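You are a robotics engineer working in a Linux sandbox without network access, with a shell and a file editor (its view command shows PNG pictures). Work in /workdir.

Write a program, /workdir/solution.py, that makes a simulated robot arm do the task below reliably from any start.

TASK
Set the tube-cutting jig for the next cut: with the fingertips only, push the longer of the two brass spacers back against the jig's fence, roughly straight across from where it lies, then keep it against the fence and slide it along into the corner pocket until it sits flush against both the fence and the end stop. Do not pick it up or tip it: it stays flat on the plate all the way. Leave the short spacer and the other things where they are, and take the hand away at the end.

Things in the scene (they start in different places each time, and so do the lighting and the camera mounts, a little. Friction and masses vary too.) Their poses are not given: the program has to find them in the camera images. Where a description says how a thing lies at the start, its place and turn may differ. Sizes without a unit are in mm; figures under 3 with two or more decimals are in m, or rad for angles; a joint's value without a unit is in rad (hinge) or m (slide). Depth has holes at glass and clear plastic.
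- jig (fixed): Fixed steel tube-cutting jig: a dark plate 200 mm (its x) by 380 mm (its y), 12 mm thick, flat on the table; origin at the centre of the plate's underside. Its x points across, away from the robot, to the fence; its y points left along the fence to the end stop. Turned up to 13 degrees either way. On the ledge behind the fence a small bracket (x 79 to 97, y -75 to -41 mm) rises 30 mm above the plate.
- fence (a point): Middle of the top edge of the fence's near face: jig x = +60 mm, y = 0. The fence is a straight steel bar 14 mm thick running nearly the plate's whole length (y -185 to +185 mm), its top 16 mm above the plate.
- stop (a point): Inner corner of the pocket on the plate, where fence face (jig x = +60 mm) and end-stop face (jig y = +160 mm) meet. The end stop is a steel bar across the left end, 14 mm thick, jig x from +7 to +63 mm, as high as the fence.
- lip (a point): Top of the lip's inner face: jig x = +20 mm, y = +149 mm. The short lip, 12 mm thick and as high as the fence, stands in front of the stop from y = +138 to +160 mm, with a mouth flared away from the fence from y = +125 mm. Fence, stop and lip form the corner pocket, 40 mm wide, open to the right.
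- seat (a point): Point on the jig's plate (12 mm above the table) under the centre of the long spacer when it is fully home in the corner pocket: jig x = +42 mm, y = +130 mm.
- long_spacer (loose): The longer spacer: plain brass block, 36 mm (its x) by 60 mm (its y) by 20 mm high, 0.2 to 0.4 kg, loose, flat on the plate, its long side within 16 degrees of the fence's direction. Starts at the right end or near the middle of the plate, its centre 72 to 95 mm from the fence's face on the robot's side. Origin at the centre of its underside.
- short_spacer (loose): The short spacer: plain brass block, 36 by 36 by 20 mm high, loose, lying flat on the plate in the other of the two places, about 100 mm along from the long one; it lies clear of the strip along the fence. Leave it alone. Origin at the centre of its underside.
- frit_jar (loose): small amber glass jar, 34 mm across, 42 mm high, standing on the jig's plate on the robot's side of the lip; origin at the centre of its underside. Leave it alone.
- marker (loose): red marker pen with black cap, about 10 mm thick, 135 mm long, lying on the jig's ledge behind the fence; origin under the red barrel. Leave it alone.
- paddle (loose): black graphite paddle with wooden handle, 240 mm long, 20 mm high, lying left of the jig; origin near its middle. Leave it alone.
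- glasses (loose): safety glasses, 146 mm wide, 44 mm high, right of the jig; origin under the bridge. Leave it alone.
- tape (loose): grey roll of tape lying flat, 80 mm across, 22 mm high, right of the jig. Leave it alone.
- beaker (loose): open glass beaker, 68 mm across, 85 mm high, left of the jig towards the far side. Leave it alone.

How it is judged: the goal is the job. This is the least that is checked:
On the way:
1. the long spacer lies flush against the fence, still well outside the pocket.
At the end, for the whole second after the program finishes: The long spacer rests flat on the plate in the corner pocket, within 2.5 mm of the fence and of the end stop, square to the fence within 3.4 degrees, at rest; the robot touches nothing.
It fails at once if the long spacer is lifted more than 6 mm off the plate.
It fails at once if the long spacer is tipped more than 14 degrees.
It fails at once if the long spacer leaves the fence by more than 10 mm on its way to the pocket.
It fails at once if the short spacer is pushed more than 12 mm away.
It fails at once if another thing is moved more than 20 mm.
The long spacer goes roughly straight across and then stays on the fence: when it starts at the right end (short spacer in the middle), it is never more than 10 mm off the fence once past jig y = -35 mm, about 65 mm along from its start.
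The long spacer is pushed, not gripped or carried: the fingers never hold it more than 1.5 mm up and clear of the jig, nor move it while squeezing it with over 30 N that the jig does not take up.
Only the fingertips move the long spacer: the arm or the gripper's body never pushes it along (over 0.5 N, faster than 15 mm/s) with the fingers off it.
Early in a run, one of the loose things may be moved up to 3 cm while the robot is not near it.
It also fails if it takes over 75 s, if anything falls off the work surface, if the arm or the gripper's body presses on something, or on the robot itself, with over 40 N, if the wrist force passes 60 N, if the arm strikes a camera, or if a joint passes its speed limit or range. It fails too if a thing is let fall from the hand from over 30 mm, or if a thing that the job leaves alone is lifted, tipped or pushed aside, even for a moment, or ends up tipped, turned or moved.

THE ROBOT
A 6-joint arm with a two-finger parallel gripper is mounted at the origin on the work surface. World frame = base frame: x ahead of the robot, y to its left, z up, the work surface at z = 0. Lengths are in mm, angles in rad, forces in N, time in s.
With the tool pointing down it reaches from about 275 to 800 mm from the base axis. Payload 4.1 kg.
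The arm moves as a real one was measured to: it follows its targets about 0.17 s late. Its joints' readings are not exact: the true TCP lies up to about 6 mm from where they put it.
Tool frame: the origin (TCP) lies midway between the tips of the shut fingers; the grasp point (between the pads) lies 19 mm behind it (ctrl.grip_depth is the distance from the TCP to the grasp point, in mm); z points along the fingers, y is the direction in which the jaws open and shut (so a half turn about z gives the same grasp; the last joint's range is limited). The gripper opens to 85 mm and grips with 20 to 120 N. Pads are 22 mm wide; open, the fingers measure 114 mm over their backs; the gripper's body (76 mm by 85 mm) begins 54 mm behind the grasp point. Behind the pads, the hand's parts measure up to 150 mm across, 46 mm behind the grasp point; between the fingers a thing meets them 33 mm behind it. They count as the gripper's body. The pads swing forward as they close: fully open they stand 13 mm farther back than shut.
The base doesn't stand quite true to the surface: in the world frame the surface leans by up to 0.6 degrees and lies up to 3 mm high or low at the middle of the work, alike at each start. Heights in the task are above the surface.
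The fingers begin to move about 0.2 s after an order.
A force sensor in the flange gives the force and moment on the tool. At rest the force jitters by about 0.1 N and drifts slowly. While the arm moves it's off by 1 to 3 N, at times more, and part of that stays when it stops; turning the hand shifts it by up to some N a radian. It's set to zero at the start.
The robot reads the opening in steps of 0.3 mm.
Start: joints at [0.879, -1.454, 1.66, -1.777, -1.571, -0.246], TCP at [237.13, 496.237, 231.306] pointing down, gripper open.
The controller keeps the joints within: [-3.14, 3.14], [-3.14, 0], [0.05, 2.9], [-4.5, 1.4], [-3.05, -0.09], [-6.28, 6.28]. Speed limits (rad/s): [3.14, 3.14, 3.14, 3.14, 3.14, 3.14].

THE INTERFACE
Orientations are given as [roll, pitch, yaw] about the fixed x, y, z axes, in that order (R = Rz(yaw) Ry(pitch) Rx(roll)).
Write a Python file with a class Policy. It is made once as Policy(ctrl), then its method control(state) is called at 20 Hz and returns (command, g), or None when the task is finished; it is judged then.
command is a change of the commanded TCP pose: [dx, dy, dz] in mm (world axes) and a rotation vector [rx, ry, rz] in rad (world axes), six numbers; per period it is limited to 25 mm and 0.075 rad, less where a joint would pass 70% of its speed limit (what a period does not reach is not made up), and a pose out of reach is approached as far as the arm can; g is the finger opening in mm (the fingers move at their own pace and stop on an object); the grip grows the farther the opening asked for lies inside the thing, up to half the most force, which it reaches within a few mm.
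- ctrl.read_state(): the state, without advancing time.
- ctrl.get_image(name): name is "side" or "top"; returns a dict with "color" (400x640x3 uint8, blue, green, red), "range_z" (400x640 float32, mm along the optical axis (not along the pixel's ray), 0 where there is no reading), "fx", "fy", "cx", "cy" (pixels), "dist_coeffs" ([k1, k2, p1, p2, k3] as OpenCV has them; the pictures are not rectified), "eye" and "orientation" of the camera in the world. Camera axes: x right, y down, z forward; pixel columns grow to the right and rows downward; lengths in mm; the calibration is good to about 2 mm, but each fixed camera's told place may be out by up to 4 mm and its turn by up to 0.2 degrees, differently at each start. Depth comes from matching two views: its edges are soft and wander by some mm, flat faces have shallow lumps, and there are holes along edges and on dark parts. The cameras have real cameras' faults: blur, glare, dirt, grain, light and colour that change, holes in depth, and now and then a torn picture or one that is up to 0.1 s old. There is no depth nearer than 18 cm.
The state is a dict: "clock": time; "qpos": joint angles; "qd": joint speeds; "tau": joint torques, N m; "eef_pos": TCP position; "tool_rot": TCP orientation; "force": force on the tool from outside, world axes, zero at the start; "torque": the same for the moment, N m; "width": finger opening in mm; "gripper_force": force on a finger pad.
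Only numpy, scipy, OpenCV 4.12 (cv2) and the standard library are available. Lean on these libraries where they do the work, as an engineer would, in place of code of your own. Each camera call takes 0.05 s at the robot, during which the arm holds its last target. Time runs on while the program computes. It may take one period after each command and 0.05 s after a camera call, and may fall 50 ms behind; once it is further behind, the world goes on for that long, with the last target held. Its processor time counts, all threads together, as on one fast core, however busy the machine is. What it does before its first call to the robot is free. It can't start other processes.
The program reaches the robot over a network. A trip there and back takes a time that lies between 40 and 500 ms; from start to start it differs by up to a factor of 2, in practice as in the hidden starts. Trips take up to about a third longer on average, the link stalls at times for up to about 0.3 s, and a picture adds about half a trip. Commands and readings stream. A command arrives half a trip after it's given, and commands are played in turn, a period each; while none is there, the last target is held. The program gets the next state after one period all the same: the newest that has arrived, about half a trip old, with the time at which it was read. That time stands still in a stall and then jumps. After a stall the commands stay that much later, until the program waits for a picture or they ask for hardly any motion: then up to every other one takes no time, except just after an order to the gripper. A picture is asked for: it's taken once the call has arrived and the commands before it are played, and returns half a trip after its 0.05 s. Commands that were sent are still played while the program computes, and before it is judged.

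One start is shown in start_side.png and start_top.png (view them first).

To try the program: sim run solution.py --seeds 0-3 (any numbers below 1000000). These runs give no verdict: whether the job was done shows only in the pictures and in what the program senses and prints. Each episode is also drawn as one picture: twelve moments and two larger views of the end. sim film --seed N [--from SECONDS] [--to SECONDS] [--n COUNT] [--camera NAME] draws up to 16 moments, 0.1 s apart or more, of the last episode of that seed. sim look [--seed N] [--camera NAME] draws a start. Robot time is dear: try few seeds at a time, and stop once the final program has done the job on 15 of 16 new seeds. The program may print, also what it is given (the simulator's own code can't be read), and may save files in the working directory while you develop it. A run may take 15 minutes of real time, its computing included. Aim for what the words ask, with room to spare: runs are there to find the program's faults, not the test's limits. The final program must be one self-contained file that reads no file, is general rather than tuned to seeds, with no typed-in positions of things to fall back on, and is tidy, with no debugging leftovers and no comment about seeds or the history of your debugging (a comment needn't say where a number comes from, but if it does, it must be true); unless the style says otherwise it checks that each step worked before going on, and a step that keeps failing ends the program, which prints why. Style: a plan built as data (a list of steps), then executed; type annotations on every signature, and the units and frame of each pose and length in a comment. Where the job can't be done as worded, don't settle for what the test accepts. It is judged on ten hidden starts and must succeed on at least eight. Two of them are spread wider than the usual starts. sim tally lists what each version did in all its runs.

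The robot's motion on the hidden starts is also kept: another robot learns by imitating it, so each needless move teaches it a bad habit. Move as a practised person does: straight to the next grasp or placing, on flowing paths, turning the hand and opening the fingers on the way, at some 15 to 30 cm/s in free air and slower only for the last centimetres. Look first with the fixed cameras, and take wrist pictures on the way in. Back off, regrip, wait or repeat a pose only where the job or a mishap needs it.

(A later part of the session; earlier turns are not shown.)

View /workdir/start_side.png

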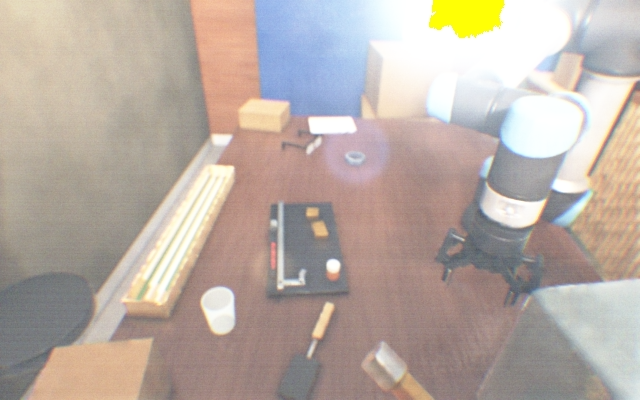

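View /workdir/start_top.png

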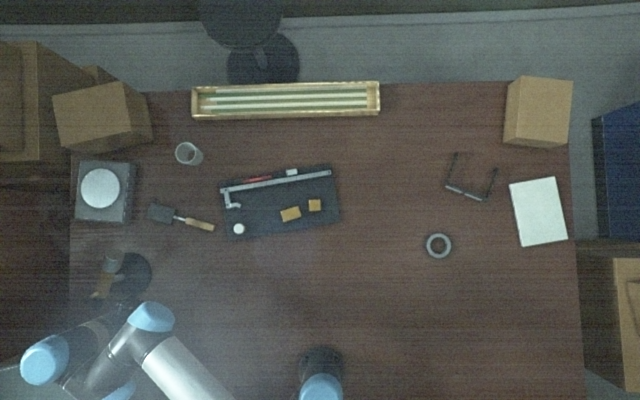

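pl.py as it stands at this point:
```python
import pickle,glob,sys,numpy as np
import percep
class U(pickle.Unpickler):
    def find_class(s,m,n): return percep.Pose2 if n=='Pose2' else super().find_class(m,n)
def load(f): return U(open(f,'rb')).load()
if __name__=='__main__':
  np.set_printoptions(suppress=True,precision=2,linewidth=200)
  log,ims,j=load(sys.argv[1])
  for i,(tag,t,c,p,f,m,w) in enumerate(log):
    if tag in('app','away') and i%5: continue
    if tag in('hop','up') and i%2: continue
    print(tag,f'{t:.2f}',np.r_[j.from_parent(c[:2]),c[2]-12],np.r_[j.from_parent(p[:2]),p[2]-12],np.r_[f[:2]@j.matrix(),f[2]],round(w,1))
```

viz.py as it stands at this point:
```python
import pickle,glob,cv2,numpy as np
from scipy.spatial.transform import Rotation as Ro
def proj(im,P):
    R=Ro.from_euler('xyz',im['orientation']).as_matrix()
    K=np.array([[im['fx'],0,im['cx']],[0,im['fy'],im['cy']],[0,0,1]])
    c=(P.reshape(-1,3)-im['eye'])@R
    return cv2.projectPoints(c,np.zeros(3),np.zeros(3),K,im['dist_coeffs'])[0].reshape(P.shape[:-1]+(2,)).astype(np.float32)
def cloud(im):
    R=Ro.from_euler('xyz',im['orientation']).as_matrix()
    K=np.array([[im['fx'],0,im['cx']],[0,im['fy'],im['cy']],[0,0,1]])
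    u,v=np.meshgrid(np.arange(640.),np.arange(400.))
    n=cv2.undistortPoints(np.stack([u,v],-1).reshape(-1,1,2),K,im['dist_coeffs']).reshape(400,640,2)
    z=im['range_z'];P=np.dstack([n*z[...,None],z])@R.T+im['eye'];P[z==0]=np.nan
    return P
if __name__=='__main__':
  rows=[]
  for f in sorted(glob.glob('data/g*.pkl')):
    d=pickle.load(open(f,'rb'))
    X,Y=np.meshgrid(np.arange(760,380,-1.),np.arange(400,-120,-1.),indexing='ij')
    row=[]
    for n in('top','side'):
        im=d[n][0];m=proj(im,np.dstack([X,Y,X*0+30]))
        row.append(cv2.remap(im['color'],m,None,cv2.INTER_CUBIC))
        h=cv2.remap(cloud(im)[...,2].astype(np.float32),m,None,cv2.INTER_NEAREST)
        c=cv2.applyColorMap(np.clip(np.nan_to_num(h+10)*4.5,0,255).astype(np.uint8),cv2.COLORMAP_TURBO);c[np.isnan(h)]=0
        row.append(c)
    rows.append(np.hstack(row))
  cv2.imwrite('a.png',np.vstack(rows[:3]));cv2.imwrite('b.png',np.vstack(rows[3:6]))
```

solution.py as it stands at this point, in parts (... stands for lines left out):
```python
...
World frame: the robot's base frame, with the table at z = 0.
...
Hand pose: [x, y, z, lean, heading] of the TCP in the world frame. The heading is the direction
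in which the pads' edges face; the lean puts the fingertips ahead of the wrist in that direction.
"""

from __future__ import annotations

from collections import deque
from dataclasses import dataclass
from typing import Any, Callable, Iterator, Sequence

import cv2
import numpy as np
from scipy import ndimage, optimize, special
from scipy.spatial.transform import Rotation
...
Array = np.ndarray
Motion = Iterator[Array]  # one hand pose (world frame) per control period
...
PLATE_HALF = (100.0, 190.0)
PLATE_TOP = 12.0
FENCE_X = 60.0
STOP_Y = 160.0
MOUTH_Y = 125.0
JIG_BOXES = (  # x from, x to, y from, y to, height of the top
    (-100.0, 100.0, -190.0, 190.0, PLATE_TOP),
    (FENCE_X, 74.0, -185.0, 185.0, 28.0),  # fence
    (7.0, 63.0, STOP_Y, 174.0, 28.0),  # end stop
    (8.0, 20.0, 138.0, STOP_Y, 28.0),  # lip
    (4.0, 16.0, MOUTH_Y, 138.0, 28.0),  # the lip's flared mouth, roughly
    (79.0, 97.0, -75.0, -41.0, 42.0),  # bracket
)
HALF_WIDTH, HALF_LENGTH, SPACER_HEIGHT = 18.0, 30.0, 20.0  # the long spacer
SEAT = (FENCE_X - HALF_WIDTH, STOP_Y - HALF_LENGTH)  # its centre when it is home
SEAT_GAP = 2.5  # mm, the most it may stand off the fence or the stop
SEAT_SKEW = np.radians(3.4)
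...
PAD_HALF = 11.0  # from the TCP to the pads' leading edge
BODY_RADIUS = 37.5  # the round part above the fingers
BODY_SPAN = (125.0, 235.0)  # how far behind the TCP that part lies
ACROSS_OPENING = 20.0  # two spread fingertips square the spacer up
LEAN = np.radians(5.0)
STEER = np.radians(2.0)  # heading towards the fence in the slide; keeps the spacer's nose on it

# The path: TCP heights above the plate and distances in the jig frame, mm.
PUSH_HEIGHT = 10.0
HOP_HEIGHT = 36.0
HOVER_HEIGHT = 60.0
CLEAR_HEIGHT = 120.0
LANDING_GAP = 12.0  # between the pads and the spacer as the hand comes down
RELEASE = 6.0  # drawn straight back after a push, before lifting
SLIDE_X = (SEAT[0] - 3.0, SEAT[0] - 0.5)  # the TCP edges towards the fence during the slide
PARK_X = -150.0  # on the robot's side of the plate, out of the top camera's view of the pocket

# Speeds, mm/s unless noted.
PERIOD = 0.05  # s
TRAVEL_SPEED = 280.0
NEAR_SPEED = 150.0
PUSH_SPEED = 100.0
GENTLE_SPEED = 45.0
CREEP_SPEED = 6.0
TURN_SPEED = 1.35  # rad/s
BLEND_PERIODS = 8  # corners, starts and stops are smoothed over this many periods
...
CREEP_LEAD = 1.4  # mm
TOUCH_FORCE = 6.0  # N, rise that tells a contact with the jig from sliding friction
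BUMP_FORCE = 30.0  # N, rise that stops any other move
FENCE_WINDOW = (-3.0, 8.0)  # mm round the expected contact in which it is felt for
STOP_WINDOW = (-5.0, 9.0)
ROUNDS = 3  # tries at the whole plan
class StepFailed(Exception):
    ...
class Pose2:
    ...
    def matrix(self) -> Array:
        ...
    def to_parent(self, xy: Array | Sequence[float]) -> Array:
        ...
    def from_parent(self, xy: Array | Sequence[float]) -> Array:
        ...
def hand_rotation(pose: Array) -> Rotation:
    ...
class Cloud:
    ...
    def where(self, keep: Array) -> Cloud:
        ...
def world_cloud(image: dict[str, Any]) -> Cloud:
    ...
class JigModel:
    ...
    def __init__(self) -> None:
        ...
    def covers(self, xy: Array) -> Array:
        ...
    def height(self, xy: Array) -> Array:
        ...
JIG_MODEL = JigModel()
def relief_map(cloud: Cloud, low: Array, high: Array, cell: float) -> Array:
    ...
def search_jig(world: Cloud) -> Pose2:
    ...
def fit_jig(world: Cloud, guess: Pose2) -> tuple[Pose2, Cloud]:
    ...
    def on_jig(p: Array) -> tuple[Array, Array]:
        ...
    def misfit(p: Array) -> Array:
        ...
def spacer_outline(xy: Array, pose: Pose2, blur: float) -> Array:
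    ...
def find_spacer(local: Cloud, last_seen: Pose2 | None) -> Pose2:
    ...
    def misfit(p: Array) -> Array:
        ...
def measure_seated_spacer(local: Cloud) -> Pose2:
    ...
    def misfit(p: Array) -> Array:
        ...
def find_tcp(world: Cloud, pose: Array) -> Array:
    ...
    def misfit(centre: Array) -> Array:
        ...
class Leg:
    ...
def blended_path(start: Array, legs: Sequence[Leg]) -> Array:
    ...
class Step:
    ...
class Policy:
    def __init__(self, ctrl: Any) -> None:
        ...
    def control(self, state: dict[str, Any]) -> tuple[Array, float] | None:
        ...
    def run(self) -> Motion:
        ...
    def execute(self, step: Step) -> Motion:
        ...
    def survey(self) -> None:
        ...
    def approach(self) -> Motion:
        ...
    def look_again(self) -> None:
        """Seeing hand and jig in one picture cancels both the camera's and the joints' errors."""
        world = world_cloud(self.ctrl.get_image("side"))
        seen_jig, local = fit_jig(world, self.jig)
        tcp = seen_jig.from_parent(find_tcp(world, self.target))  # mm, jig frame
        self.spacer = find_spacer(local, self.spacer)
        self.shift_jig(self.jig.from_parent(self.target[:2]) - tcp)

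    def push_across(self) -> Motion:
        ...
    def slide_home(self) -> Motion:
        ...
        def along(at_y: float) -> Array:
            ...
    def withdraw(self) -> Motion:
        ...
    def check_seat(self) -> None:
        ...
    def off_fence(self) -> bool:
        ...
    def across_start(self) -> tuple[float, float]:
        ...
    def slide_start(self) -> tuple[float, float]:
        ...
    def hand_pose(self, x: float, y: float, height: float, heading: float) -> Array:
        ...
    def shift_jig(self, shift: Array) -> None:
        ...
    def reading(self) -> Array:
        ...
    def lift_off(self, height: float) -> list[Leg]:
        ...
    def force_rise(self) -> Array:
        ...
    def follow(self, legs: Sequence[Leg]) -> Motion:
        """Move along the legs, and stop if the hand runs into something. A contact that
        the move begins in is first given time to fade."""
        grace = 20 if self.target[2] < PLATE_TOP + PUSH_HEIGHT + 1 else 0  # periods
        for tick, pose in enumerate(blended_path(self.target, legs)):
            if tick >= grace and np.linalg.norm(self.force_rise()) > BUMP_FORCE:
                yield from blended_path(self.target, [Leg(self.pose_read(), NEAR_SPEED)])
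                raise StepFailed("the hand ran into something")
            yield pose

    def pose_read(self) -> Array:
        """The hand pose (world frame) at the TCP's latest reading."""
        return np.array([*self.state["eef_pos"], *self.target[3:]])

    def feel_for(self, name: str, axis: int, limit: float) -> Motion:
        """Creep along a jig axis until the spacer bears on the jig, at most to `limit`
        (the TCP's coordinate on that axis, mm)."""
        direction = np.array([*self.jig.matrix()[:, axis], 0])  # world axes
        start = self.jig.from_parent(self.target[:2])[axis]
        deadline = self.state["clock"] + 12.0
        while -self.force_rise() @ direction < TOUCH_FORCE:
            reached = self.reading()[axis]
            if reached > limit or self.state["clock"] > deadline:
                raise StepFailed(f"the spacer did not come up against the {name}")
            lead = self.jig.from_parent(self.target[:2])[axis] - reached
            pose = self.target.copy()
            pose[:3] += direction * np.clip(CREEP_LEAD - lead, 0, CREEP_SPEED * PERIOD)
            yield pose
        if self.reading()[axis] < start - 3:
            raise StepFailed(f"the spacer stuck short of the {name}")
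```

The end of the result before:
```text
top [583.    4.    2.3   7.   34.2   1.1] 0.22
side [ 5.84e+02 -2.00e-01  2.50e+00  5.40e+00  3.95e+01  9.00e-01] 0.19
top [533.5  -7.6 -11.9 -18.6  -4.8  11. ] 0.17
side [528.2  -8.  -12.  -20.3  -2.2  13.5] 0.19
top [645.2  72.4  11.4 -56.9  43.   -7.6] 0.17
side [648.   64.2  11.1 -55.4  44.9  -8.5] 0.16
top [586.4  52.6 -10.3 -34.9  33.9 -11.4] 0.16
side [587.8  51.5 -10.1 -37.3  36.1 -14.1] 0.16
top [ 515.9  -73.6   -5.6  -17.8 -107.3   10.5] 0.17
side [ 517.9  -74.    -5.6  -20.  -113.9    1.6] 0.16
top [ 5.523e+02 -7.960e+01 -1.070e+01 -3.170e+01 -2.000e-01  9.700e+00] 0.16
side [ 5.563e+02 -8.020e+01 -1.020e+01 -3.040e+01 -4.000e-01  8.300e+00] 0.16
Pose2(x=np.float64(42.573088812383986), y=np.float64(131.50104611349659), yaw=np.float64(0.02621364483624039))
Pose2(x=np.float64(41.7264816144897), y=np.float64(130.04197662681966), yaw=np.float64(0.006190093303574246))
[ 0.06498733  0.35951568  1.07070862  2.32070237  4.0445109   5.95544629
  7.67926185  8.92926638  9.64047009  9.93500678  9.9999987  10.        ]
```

```bash
cd /workdir; python3 - <<'E'
s=open('solution.py').read()
old=s[s.index("        while -self.force_rise() @ direction < TOUCH_FORCE:"):]
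new='''        while True:
            reached, resistance = self.reading()[axis], -self.force_rise() @ direction
            if reached > start - 4 and resistance > TOUCH_FORCE:
                return
            if resistance > BUMP_FORCE:
                yield from self.give_way()
                raise StepFailed(f"the spacer stuck short of the {name}")
            if reached > limit or self.state["clock"] > deadline:
                raise StepFailed(f"the spacer did not come up against the {name}")
            lead = self.jig.from_parent(self.target[:2])[axis] - reached
            pose = self.target.copy()
            pose[:3] += direction * np.clip(CREEP_LEAD - lead, 0, CREEP_SPEED * PERIOD)
            yield pose
'''
s=s.replace(old,new)
s=s.replace('''                yield from blended_path(self.target, [Leg(self.pose_read(), NEAR_SPEED)])
''','''                yield from self.give_way()
''')
s=s.replace('''    def pose_read(self) -> Array:
        """The hand pose (world frame) at the TCP's latest reading."""
        return np.array([*self.state["eef_pos"], *self.target[3:]])
''','''    def give_way(self) -> Motion:
        """Take the target back to where the hand was last read to be."""
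        pose = np.array([*self.state["eef_pos"], *self.target[3:]])
        yield from blended_path(self.target, [Leg(pose, TRAVEL_SPEED)])
''')
s=s.replace('''        self.spacer = find_spacer(local, self.spacer)
        self.shift''','''        before, now = self.spacer, find_spacer(local, self.spacer)
        if np.hypot(now.x - before.x, now.y - before.y) < 8:  # it has not moved: both views count
            now = Pose2(*np.mean([astuple(before), astuple(now)], axis=0))
        self.spacer = now
        self.shift''').replace("import dataclass","import astuple, dataclass")
s=s.replace("LANDING_GAP = 12.0","LANDING_GAP = 14.0")
open('solution.py','w').write(s)
E
cat solution.py dev_tail.py > dev.py; sim run dev.py --seeds 2-5
```

```text
seed 2: ran (16.73 s, 0.15 s of it while the program computed)
  peaks (forces smoothed over 0.04 s; joint_speed as a share of its limit): {'wrist_N': 22.35, 'joint_speed': 0.47}
  printed:
      0.0 survey [586.4  52.6 -10.3 -34.9  33.9 -11.4]
      2.9 look_again [583.6  50.2 -10.3 -36.   34.5 -11.1]
      6.9 fence: contact err -0.3 after 1.6s
      13.3 end stop: contact err 0.6 after 2.9s
    The spacer is seen 1.1 mm off the fence, -0.7 mm off the stop, turned 0.005 rad.
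    Done: the long spacer is home in the pocket.
seed 3: ran (17.12 s, 0.29 s of it while the program computed)
  peaks (forces smoothed over 0.04 s; joint_speed as a share of its limit): {'wrist_N': 22.96, 'joint_speed': 0.46}
  printed:
      0.0 survey [583.    4.    2.3   7.   34.2   1.1]
      3.2 look_again [583.5   5.9   2.3   6.   33.5   1.5]
      7.3 fence: contact err 1.5 after 2.0s
      13.8 end stop: contact err 1.1 after 2.9s
    The spacer is seen 0.2 mm off the fence, 0.8 mm off the stop, turned 0.014 rad.
    Done: the long spacer is home in the pocket.
seed 4: ran (17.31 s, 0.16 s of it while the program computed)
  peaks (forces smoothed over 0.04 s; joint_speed as a share of its limit): {'wrist_N': 24.29, 'joint_speed': 0.46}
  printed:
      0.0 survey [ 5.523e+02 -7.960e+01 -1.070e+01 -3.170e+01 -2.000e-01  9.700e+00]
      3.3 look_again [ 5.563e+02 -7.960e+01 -1.070e+01 -3.110e+01  1.000e-01  9.000e+00]
      7.2 fence: contact err 0.1 after 1.7s
      14.0 end stop: contact err 2.0 after 2.8s
    The spacer is seen 1.8 mm off the fence, -0.8 mm off the stop, turned 0.001 rad.
    Done: the long spacer is home in the pocket.
seed 5: ran (18.07 s, 0.16 s of it while the program computed)
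  peaks (forces smoothed over 0.04 s; joint_speed as a share of its limit): {'wrist_N': 21.78, 'joint_speed': 0.45}
  printed:
      0.0 survey [ 515.9  -73.6   -5.6  -17.8 -107.3   10.5]
      3.5 look_again [ 516.6  -73.6   -5.6  -18.4 -109.     7.8]
      7.7 fence: contact err 2.9 after 2.0s
      14.8 end stop: contact err 0.3 after 2.0s
    The spacer is seen 0.9 mm off the fence, 1.6 mm off the stop, turned -0.016 rad.
    Done: the long spacer is home in the pocket.
seed 2 drawn, picture: /workdir/pics/film_12_2.png
seed 3 drawn, picture: /workdir/pics/film_12_3.png
seed 4 drawn, picture: /workdir/pics/film_12_4.png
seed 5 drawn, picture: /workdir/pics/film_12_5.png
4 run
```

View /workdir/pics/film_12_5.png

```bash
cd /workdir; cat > v4.py <<'E'
from pl import load; from viz import *; import sys
from solution import *
tiles=[]
fs=sys.argv[1:]
for f in fs:
    log,ims,j=load(f); im=ims[-1][1]
    jj,l=fit_jig(world_cloud(im),Pose2(j.x,j.y,j.yaw)); s=measure_seated_spacer(l)
    X,Y=np.meshgrid(np.arange(100,-25,-.25),np.arange(195,70,-.25),indexing='ij')
    P=np.dstack([jj.to_parent(np.dstack([X,Y])),X*0+28])
    c=cv2.remap(im['color'],proj(im,P),None,cv2.INTER_CUBIC)
    cv2.rectangle(c,(35*4,40*4),(95*4,76*4),(0,0,255),1); cv2.putText(c,f'{f[7:-4]} {42-s.x:.1f} {130-s.y:.1f} {np.degrees(s.yaw):.1f}',(5,490),0,.7,(0,255,255),2); tiles.append(c)
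while len(tiles)%4: tiles.append(tiles[0]*0)
cv2.imwrite('a.png',np.vstack([np.hstack(tiles[i:i+4]) for i in range(0,len(tiles),4)]))
E
python3 v4.py data/r_*.pkl; python3 pl.py data/r_516_-74.pkl | awk 'NR>60 && NR%2==0'
```

View /workdir/a.png

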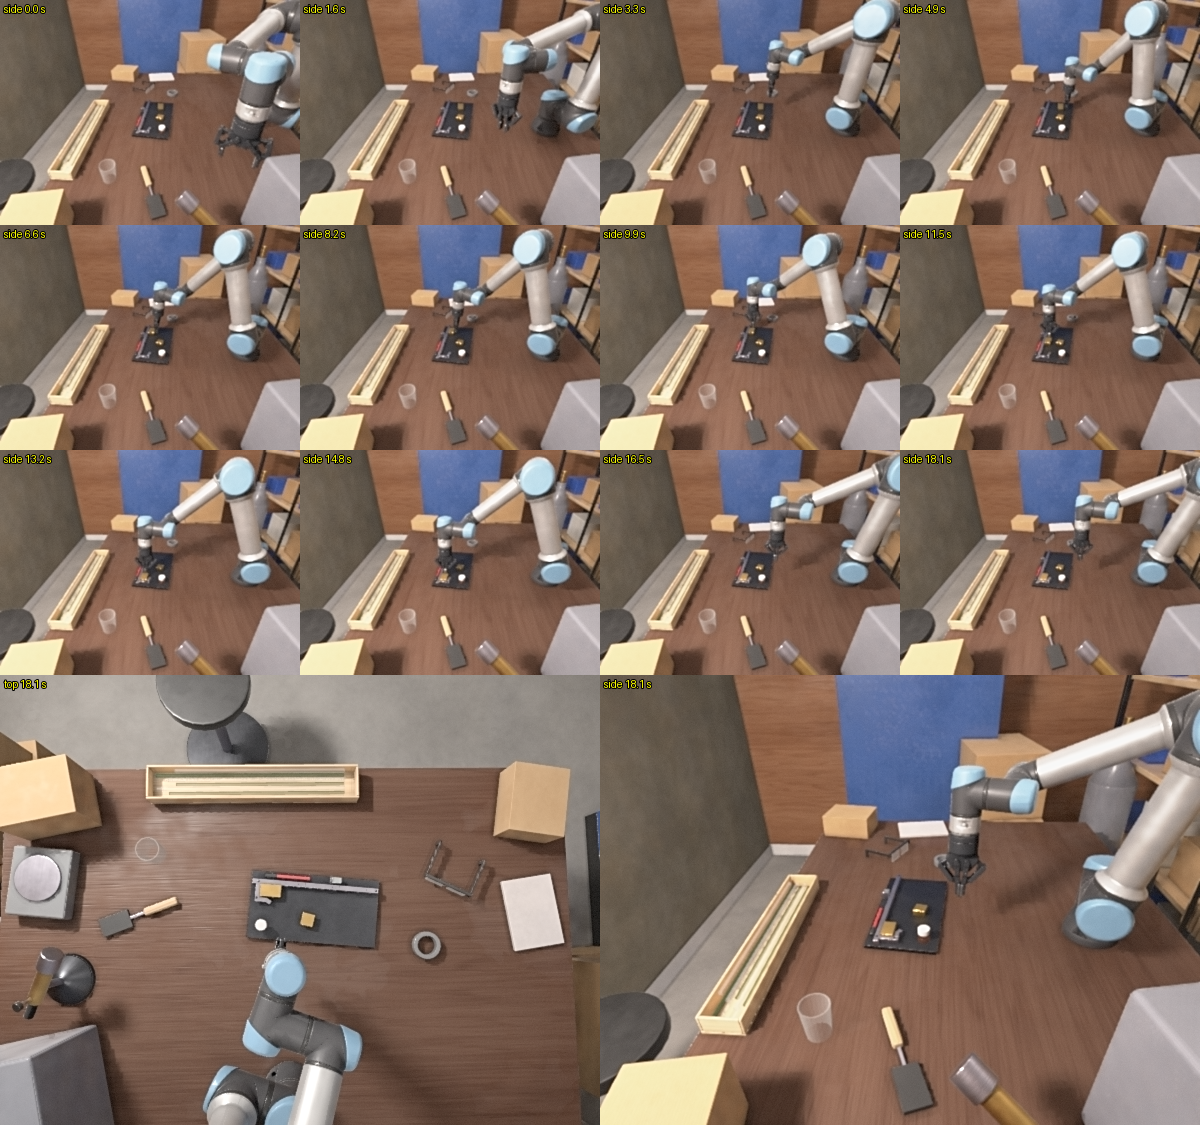

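```text
approach 3.39 [ -68.   -110.67   60.93] [-75.77 -98.24  99.93] [ 4.04 -2.55  0.97] 20.0
approach 3.48 [ -67.92 -110.67   60.  ] [ -72.07 -106.01   89.27] [ 2.58 -1.89  0.72] 20.0
push_across 3.89 [ -67.87 -110.71   58.92] [ -68.05 -110.6    60.71] [ 2.97 -1.07  0.57] 20.0
push_across 3.98 [ -67.63 -110.89   53.1 ] [ -67.97 -110.64   60.23] [ 3.06 -1.46  1.13] 20.0
push_across 4.08 [ -67.25 -111.2    42.  ] [ -67.92 -110.67   60.02] [ 3.12 -1.3   1.29] 20.0
push_across 4.18 [ -66.98 -111.4    30.03] [ -67.79 -110.76   58.8 ] [ 3.36 -1.19  1.27] 20.0
push_across 4.28 [ -66.71 -111.45   20.02] [ -67.58 -110.92   54.21] [ 3.28 -1.25  1.26] 20.0
push_across 4.39 [ -65.29 -111.45   13.15] [ -67.18 -111.24   45.17] [ 3.69 -1.22  1.8 ] 20.0
push_across 4.48 [ -62.04 -111.45   10.37] [ -66.97 -111.39   35.44] [ 3.32 -0.09  0.45] 20.0
push_across 4.59 [ -57.71 -111.45   10.  ] [ -66.64 -111.42   24.48] [ 4.1  -2.32  0.4 ] 20.0
push_across 4.69 [ -52.94 -111.45   10.  ] [ -65.49 -111.46   16.86] [ 3.6  -0.63  0.06] 20.0
push_across 4.78 [ -46.71 -111.45   10.  ] [ -63.35 -111.42   12.77] [ 3.29 -1.44  0.06] 20.0
push_across 4.88 [ -38.24 -111.45   10.  ] [ -59.83 -111.44   10.89] [ 1.97 -0.48 -0.28] 20.0
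push_across 4.98 [ -28.44 -111.45   10.  ] [ -55.45 -111.46   10.27] [ 2.41 -1.09  0.44] 20.0
push_across 5.09 [ -18.44 -111.45   10.  ] [ -49.34 -111.47   10.07] [ 2.8  -0.39  0.24] 20.0
push_across 5.18 [  -8.84 -111.45   10.  ] [ -42.54 -111.5    10.04] [ 2.34 -1.66  0.81] 20.0
push_across 5.29 [  -1.02 -111.45   10.  ] [ -32.89 -111.55   10.04] [ 1.87 -0.77 -0.54] 20.0
push_across 5.38 [   4.   -111.45   10.  ] [ -24.06 -111.56   10.05] [ 2.94 -0.29 -0.52] 20.0
push_across 5.48 [   6.37 -111.45   10.  ] [ -14.49 -111.57   10.05] [ 3.05 -2.09 -0.15] 20.0
push_across 5.58 [   7.02 -111.45   10.  ] [  -6.03 -111.55   10.04] [ 3.82 -1.08 -0.12] 20.0
feel0 5.68 [   7.05 -111.45   10.  ] [   0.31 -111.52   10.03] [ 3.49 -1.27  0.8 ] 20.0
feel0 5.79 [   7.05 -111.45   10.  ] [   4.4  -111.49   10.02] [ 2.74 -1.58  0.7 ] 20.0
feel0 5.88 [   7.35 -111.45   10.  ] [   6.03 -111.47    9.99] [ 2.64 -0.95  1.21] 20.0
feel0 5.99 [   7.95 -111.45   10.  ] [   6.75 -111.48   10.  ] [ 2.85 -0.66  1.  ] 20.0
feel0 6.09 [   8.35 -111.45   10.  ] [   6.95 -111.47   10.  ] [ 2.84 -0.55  0.54] 20.0
feel0 6.18 [   8.58 -111.45   10.  ] [   7.18 -111.47   10.  ] [ 2.73 -0.95  0.79] 20.0
feel0 6.29 [   9.09 -111.45   10.  ] [   7.69 -111.47   10.  ] [ 2.69 -0.96  0.17] 20.0
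feel0 6.39 [   9.51 -111.45   10.  ] [   8.11 -111.47   10.  ] [ 2.59 -0.68  0.77] 20.0
feel0 6.47 [   9.78 -111.45   10.  ] [   8.38 -111.47   10.  ] [ 2.67 -0.36  0.66] 20.0
feel0 6.58 [  10.22 -111.45   10.  ] [   8.82 -111.47   10.  ] [ 2.76 -0.69  0.97] 20.0
feel0 6.69 [  10.66 -111.45   10.  ] [   9.26 -111.47   10.  ] [ 3.15 -1.07  0.79] 20.0
feel0 6.78 [  10.98 -111.45   10.  ] [   9.58 -111.47   10.  ] [ 3.16 -1.15  0.78] 20.0
feel0 6.88 [  11.37 -111.45   10.  ] [   9.97 -111.47   10.  ] [ 2.89 -1.2   0.59] 20.0
feel0 6.98 [  11.79 -111.45   10.  ] [  10.39 -111.47   10.01] [ 2.8  -1.22  0.19] 20.0
feel0 7.08 [  12.16 -111.45   10.  ] [  10.76 -111.47   10.  ] [ 2.65 -1.17  0.15] 20.0
feel0 7.19 [  12.58 -111.45   10.  ] [  11.18 -111.47   10.  ] [ 2.77 -1.27  0.6 ] 20.0
feel0 7.28 [  12.96 -111.45   10.  ] [  11.56 -111.47   10.01] [ 2.28 -1.95  0.16] 20.0
feel0 7.38 [  13.34 -111.45   10.  ] [  11.94 -111.47   10.01] [ 2.52 -1.67  0.26] 20.0
feel0 7.48 [  13.73 -111.45   10.  ] [  12.33 -111.47   10.01] [ 2.43 -1.16  0.59] 20.0
feel0 7.58 [  14.12 -111.45   10.  ] [  12.72 -111.47   10.01] [ 2.14 -1.45  0.52] 20.0
feel0 7.68 [  14.32 -111.45   10.  ] [  12.92 -111.5     9.96] [-2.56 -1.06  3.27] 20.0
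slide_home 7.78 [  14.   -111.45   10.  ] [  13.06 -111.5     9.92] [-6.86 -0.59  6.85] 20.0
slide_home 7.88 [  12.38 -111.45   10.49] [  13.19 -111.51    9.89] [-11.76   0.3   10.68] 20.0
slide_home 7.98 [   9.98 -111.45   14.46] [  13.26 -111.51    9.88] [-15.31   0.59  12.78] 20.0
slide_home 8.09 [   8.73 -111.76   23.57] [  13.14 -111.56    9.93] [-10.02   0.05   8.94] 19.7
slide_home 8.18 [   9.49 -113.54   32.29] [  12.62 -111.38   10.29] [ 3.04 -1.43 -0.2 ] 6.6
slide_home 8.29 [  11.57 -117.28   35.69] [  10.88 -111.43   13.44] [ 3.69 -0.8  -0.97] 0.0
slide_home 8.39 [  14.21 -122.01   36.  ] [   9.56 -111.72   20.11] [ 4.14 -0.74 -0.89] 0.0
slide_home 8.48 [  16.91 -126.84   36.  ] [   9.64 -112.91   27.3 ] [ 3.36 -0.65  0.43] 0.0
slide_home 8.59 [  19.6  -131.68   36.  ] [  11.11 -115.96   32.99] [3.27 0.77 0.51] 0.0
slide_home 8.69 [  22.3  -136.51   36.  ] [  13.25 -120.     35.07] [ 3.42 -1.09 -0.43] 0.0
slide_home 8.78 [  25.   -141.35   36.  ] [  15.29 -123.79   35.65] [3.38 0.11 0.56] 0.0
slide_home 8.89 [  27.69 -146.18   36.  ] [  18.33 -129.33   35.86] [ 2.17 -0.34  0.86] 0.0
slide_home 8.99 [  30.39 -151.02   36.  ] [  21.01 -134.15   35.96] [ 0.97 -0.4   0.61] 0.0
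slide_home 9.08 [  33.09 -155.85   36.  ] [  23.48 -138.59   35.98] [ 1.07 -0.15  1.11] 0.0
slide_home 9.18 [  35.73 -160.59   35.8 ] [  25.95 -143.02   35.99] [ 0.98 -0.21  0.96] 0.0
slide_home 9.28 [  37.82 -164.35   33.58] [  28.87 -148.27   36.  ] [-0.21 -0.7   0.4 ] 0.0
slide_home 9.39 [  38.82 -166.14   27.28] [  31.8  -153.5    35.99] [ 0.11 -0.23 -0.29] 0.0
slide_home 9.47 [  39.   -166.15   18.6 ] [  33.8  -157.08   35.88] [-0.25 -0.6  -0.36] 0.0
slide_home 9.58 [  39.02 -164.46   12.36] [  36.58 -161.99   34.33] [-1.01 -0.77  1.39] 0.0
slide_home 9.68 [  39.05 -160.94   10.18] [  38.13 -164.7    29.96] [ 0.11 -1.83  1.77] 0.0
slide_home 9.78 [  39.1  -156.53   10.  ] [  38.76 -165.62   22.99] [ 0.77 -2.18  0.7 ] 0.0
slide_home 9.88 [  39.15 -151.66   10.  ] [  38.9  -164.88   16.36] [-1.01 -1.62  0.17] 0.0
slide_home 9.98 [  39.21 -145.09   10.  ] [  38.93 -162.39   12.3 ] [ 0.01 -1.95  0.01] 0.0
slide_home 10.09 [  39.3  -136.29   10.  ] [  39.02 -158.36   10.62] [-0.12 -1.63  0.25] 0.0
slide_home 10.18 [  39.4  -126.39   10.  ] [  39.11 -154.2    10.2 ] [-0.01 -1.75  0.64] 0.0
slide_home 10.28 [  39.5  -116.39   10.  ] [  39.17 -148.43   10.05] [-0.39 -3.4  -0.44] 0.0
slide_home 10.38 [  39.6 -106.4   10. ] [  39.24 -140.83    9.99] [-0.92 -2.71  0.02] 0.0
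slide_home 10.48 [ 39.7 -96.4  10. ] [  39.36 -131.75    9.97] [-0.51 -1.92 -0.59] 0.0
slide_home 10.59 [ 39.8 -86.4  10. ] [  39.49 -121.23    9.97] [-0.71 -2.66 -0.18] 0.0
slide_home 10.68 [ 39.9 -76.4  10. ] [  39.58 -112.14    9.97] [-1.28 -1.86 -0.52] 0.0
slide_home 10.77 [ 40.  -66.4  10. ] [  39.67 -103.83    9.97] [-0.51 -1.91  0.32] 0.0
slide_home 10.88 [ 40.1 -56.4  10. ] [ 39.79 -92.17   9.97] [-0.91 -3.16  0.18] 0.0
slide_home 10.98 [ 40.2 -46.4  10. ] [ 39.88 -82.18   9.97] [-1.03 -1.65  0.51] 0.0
slide_home 11.08 [ 40.3 -36.4  10. ] [ 39.98 -72.17   9.97] [-0.   -1.67  0.07] 0.0
slide_home 11.18 [ 40.4 -26.4  10. ] [ 40.08 -62.18   9.97] [-0.17 -2.09 -1.07] 0.0
slide_home 11.29 [ 40.5 -16.4  10. ] [ 40.24 -51.37  10.  ] [-1.12 -1.24 -0.74] 0.0
slide_home 11.38 [40.6 -6.4 10. ] [ 40.28 -42.18   9.97] [-0.98 -1.64 -0.03] 0.0
slide_home 11.48 [40.7  3.6 10. ] [ 40.38 -32.18   9.96] [-1.21 -1.8   0.01] 0.0
slide_home 11.58 [40.8 13.6 10. ] [ 40.49 -22.18   9.97] [-0.15 -1.53 -0.26] 0.0
slide_home 11.69 [40.9 23.6 10. ] [ 40.59 -11.35   9.97] [-1.11 -2.17  1.  ] 0.0
slide_home 11.78 [41.  33.6 10. ] [40.67 -3.03  9.97] [-1.29 -2.97 -0.31] 0.0
slide_home 11.88 [41.1 43.6 10. ] [40.78  7.81  9.97] [-0.45 -3.08  0.25] 0.0
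slide_home 11.99 [41.19 53.39 10.  ] [40.89 18.64  9.96] [ 0.31 -1.87  0.34] 0.0
slide_home 12.08 [41.28 61.84 10.  ] [40.98 27.81  9.96] [-0.32 -1.46 -0.72] 0.0
slide_home 12.19 [41.34 68.06 10.  ] [41.09 38.63  9.96] [-0.06 -1.88  0.71] 0.0
slide_home 12.28 [41.39 72.82 10.  ] [41.18 47.62  9.97] [-0.75 -2.8  -0.4 ] 0.0
slide_home 12.38 [41.43 77.29 10.  ] [41.24 55.88  9.97] [ 0.21 -2.02  0.05] 0.0
slide_home 12.49 [41.47 81.15 10.  ] [41.3  64.4   9.96] [-0.83 -1.63  0.41] 0.0
slide_home 12.58 [41.49 83.38 10.  ] [41.34 69.6   9.96] [-0.77 -2.58  0.62] 0.0
slide_home 12.68 [41.5  83.97 10.  ] [41.38 74.46  9.95] [-0.84 -3.1  -0.3 ] 0.0
feel1 12.77 [41.5 84.  10. ] [41.4  78.02  9.96] [-1.24 -1.96  0.56] 0.0
feel1 12.89 [41.5 84.  10. ] [41.43 81.8   9.96] [-0.42 -1.89 -0.04] 0.0
feel1 12.99 [41.5 84.3 10. ] [41.45 83.21  9.96] [-0.65 -2.08  0.05] 0.0
feel1 13.09 [41.5 84.9 10. ] [41.44 83.73  9.95] [-0.52 -2.07 -0.22] 0.0
feel1 13.18 [41.5  85.28 10.  ] [41.45 83.88  9.95] [-0.51 -2.71 -0.56] 0.0
feel1 13.29 [41.5  85.54 10.  ] [41.45 84.14  9.95] [-0.58 -2.77 -0.38] 0.0
feel1 13.38 [41.5  85.97 10.  ] [41.45 84.57  9.96] [-0.46 -2.78 -0.65] 0.0
feel1 13.49 [41.5  86.42 10.  ] [41.45 85.02  9.96] [-0.64 -2.87 -0.76] 0.0
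feel1 13.58 [41.5  86.72 10.  ] [41.45 85.32  9.96] [-0.72 -2.5  -0.81] 0.0
feel1 13.68 [41.5 87.1 10. ] [41.45 85.7   9.95] [-0.48 -2.91 -0.48] 0.0
feel1 13.79 [41.5  87.55 10.  ] [41.45 86.15  9.95] [-0.47 -2.74 -0.96] 0.0
feel1 13.88 [41.5  87.89 10.  ] [41.45 86.49  9.96] [-0.38 -2.45 -0.38] 0.0
feel1 13.98 [41.5  88.25 10.  ] [41.45 86.85  9.96] [-0.33 -2.62 -0.11] 0.0
feel1 14.08 [41.5  88.65 10.  ] [41.45 87.25  9.95] [-0.4  -2.77 -0.31] 0.0
feel1 14.19 [41.5  89.05 10.  ] [41.45 87.65  9.95] [-0.72 -2.47 -0.01] 0.0
feel1 14.28 [41.5  89.38 10.  ] [41.46 87.98  9.95] [-0.17 -2.4  -0.73] 0.0
feel1 14.38 [41.5  89.73 10.  ] [41.46 88.33  9.96] [-0.55 -2.23 -0.49] 0.0
feel1 14.48 [41.5  90.16 10.  ] [41.46 88.76  9.96] [-0.48 -2.48 -0.37] 0.0
feel1 14.58 [41.5  90.45 10.  ] [41.44 89.05  9.94] [-0.9  -3.59 -0.37] 0.0
feel1 14.69 [41.5 90.6 10. ] [41.44 89.2   9.93] [-0.98 -6.09 -0.66] 0.0
withdraw 14.78 [41.5  90.61 10.  ] [41.45 89.32  9.94] [-1.6  -8.61  0.19] 0.0
withdraw 14.88 [41.47 89.72 10.06] [41.46 89.41  9.94] [ -2.13 -10.21   0.41] 0.0
withdraw 14.98 [41.39 87.51 11.79] [41.46 89.46  9.95] [ -2.61 -11.48   0.56] 0.0
withdraw 15.07 [41.32 85.42 18.75] [41.46 89.45  9.95] [ -2.77 -11.88   0.53] 0.0
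withdraw 15.18 [41.29 84.71 31.38] [41.43 89.16 10.03] [-1.58 -6.35 -0.85] 0.0
withdraw 15.26 [41.17 84.68 46.22] [41.34 88.67 10.71] [-1.35 -1.11 -0.13] 0.0
withdraw 15.38 [38.06 84.77 60.3 ] [41.21 86.6  16.  ] [-0.25 -1.56 -1.67] 0.0
withdraw 15.47 [25.49 85.17 71.63] [41.34 85.53 23.12] [-1.42 -0.98  0.49] 0.0
withdraw 15.59 [ 2.7  85.88 79.96] [41.23 84.88 33.03] [-0.74 -1.41 -1.09] 0.0
withdraw 15.68 [-24.15  86.72  87.1 ] [40.8  84.73 43.86] [-0.29 -2.23 -0.66] 0.0
withdraw 15.78 [-51.22  87.57  94.18] [37.01 84.76 56.81] [ 1.06 -1.26 -0.31] 0.0
withdraw 15.89 [-78.3   88.42 101.26] [24.17 85.08 69.19] [ 0.32 -2.23  0.06] 0.0
withdraw 15.98 [-105.31   89.27  108.32] [ 5.79 85.61 77.71] [-0.01 -2.15  0.6 ] 0.0
withdraw 16.07 [-129.72   90.03  114.7 ] [-14.45  86.21  84.48] [-0.16 -1.58  0.22] 0.0
withdraw 16.18 [-144.99   90.51  118.69] [-42.79  87.06  92.65] [-0.37 -1.86 -0.39] 0.0
withdraw 16.28 [-149.72   90.66  119.93] [-71.87  87.94 100.54] [ 0.46 -1.36  0.57] 0.0
check_seat 16.38 [-150.     90.67  120.  ] [-96.32  88.7  107.03] [-0.47 -1.15  0.01] 0.0
```

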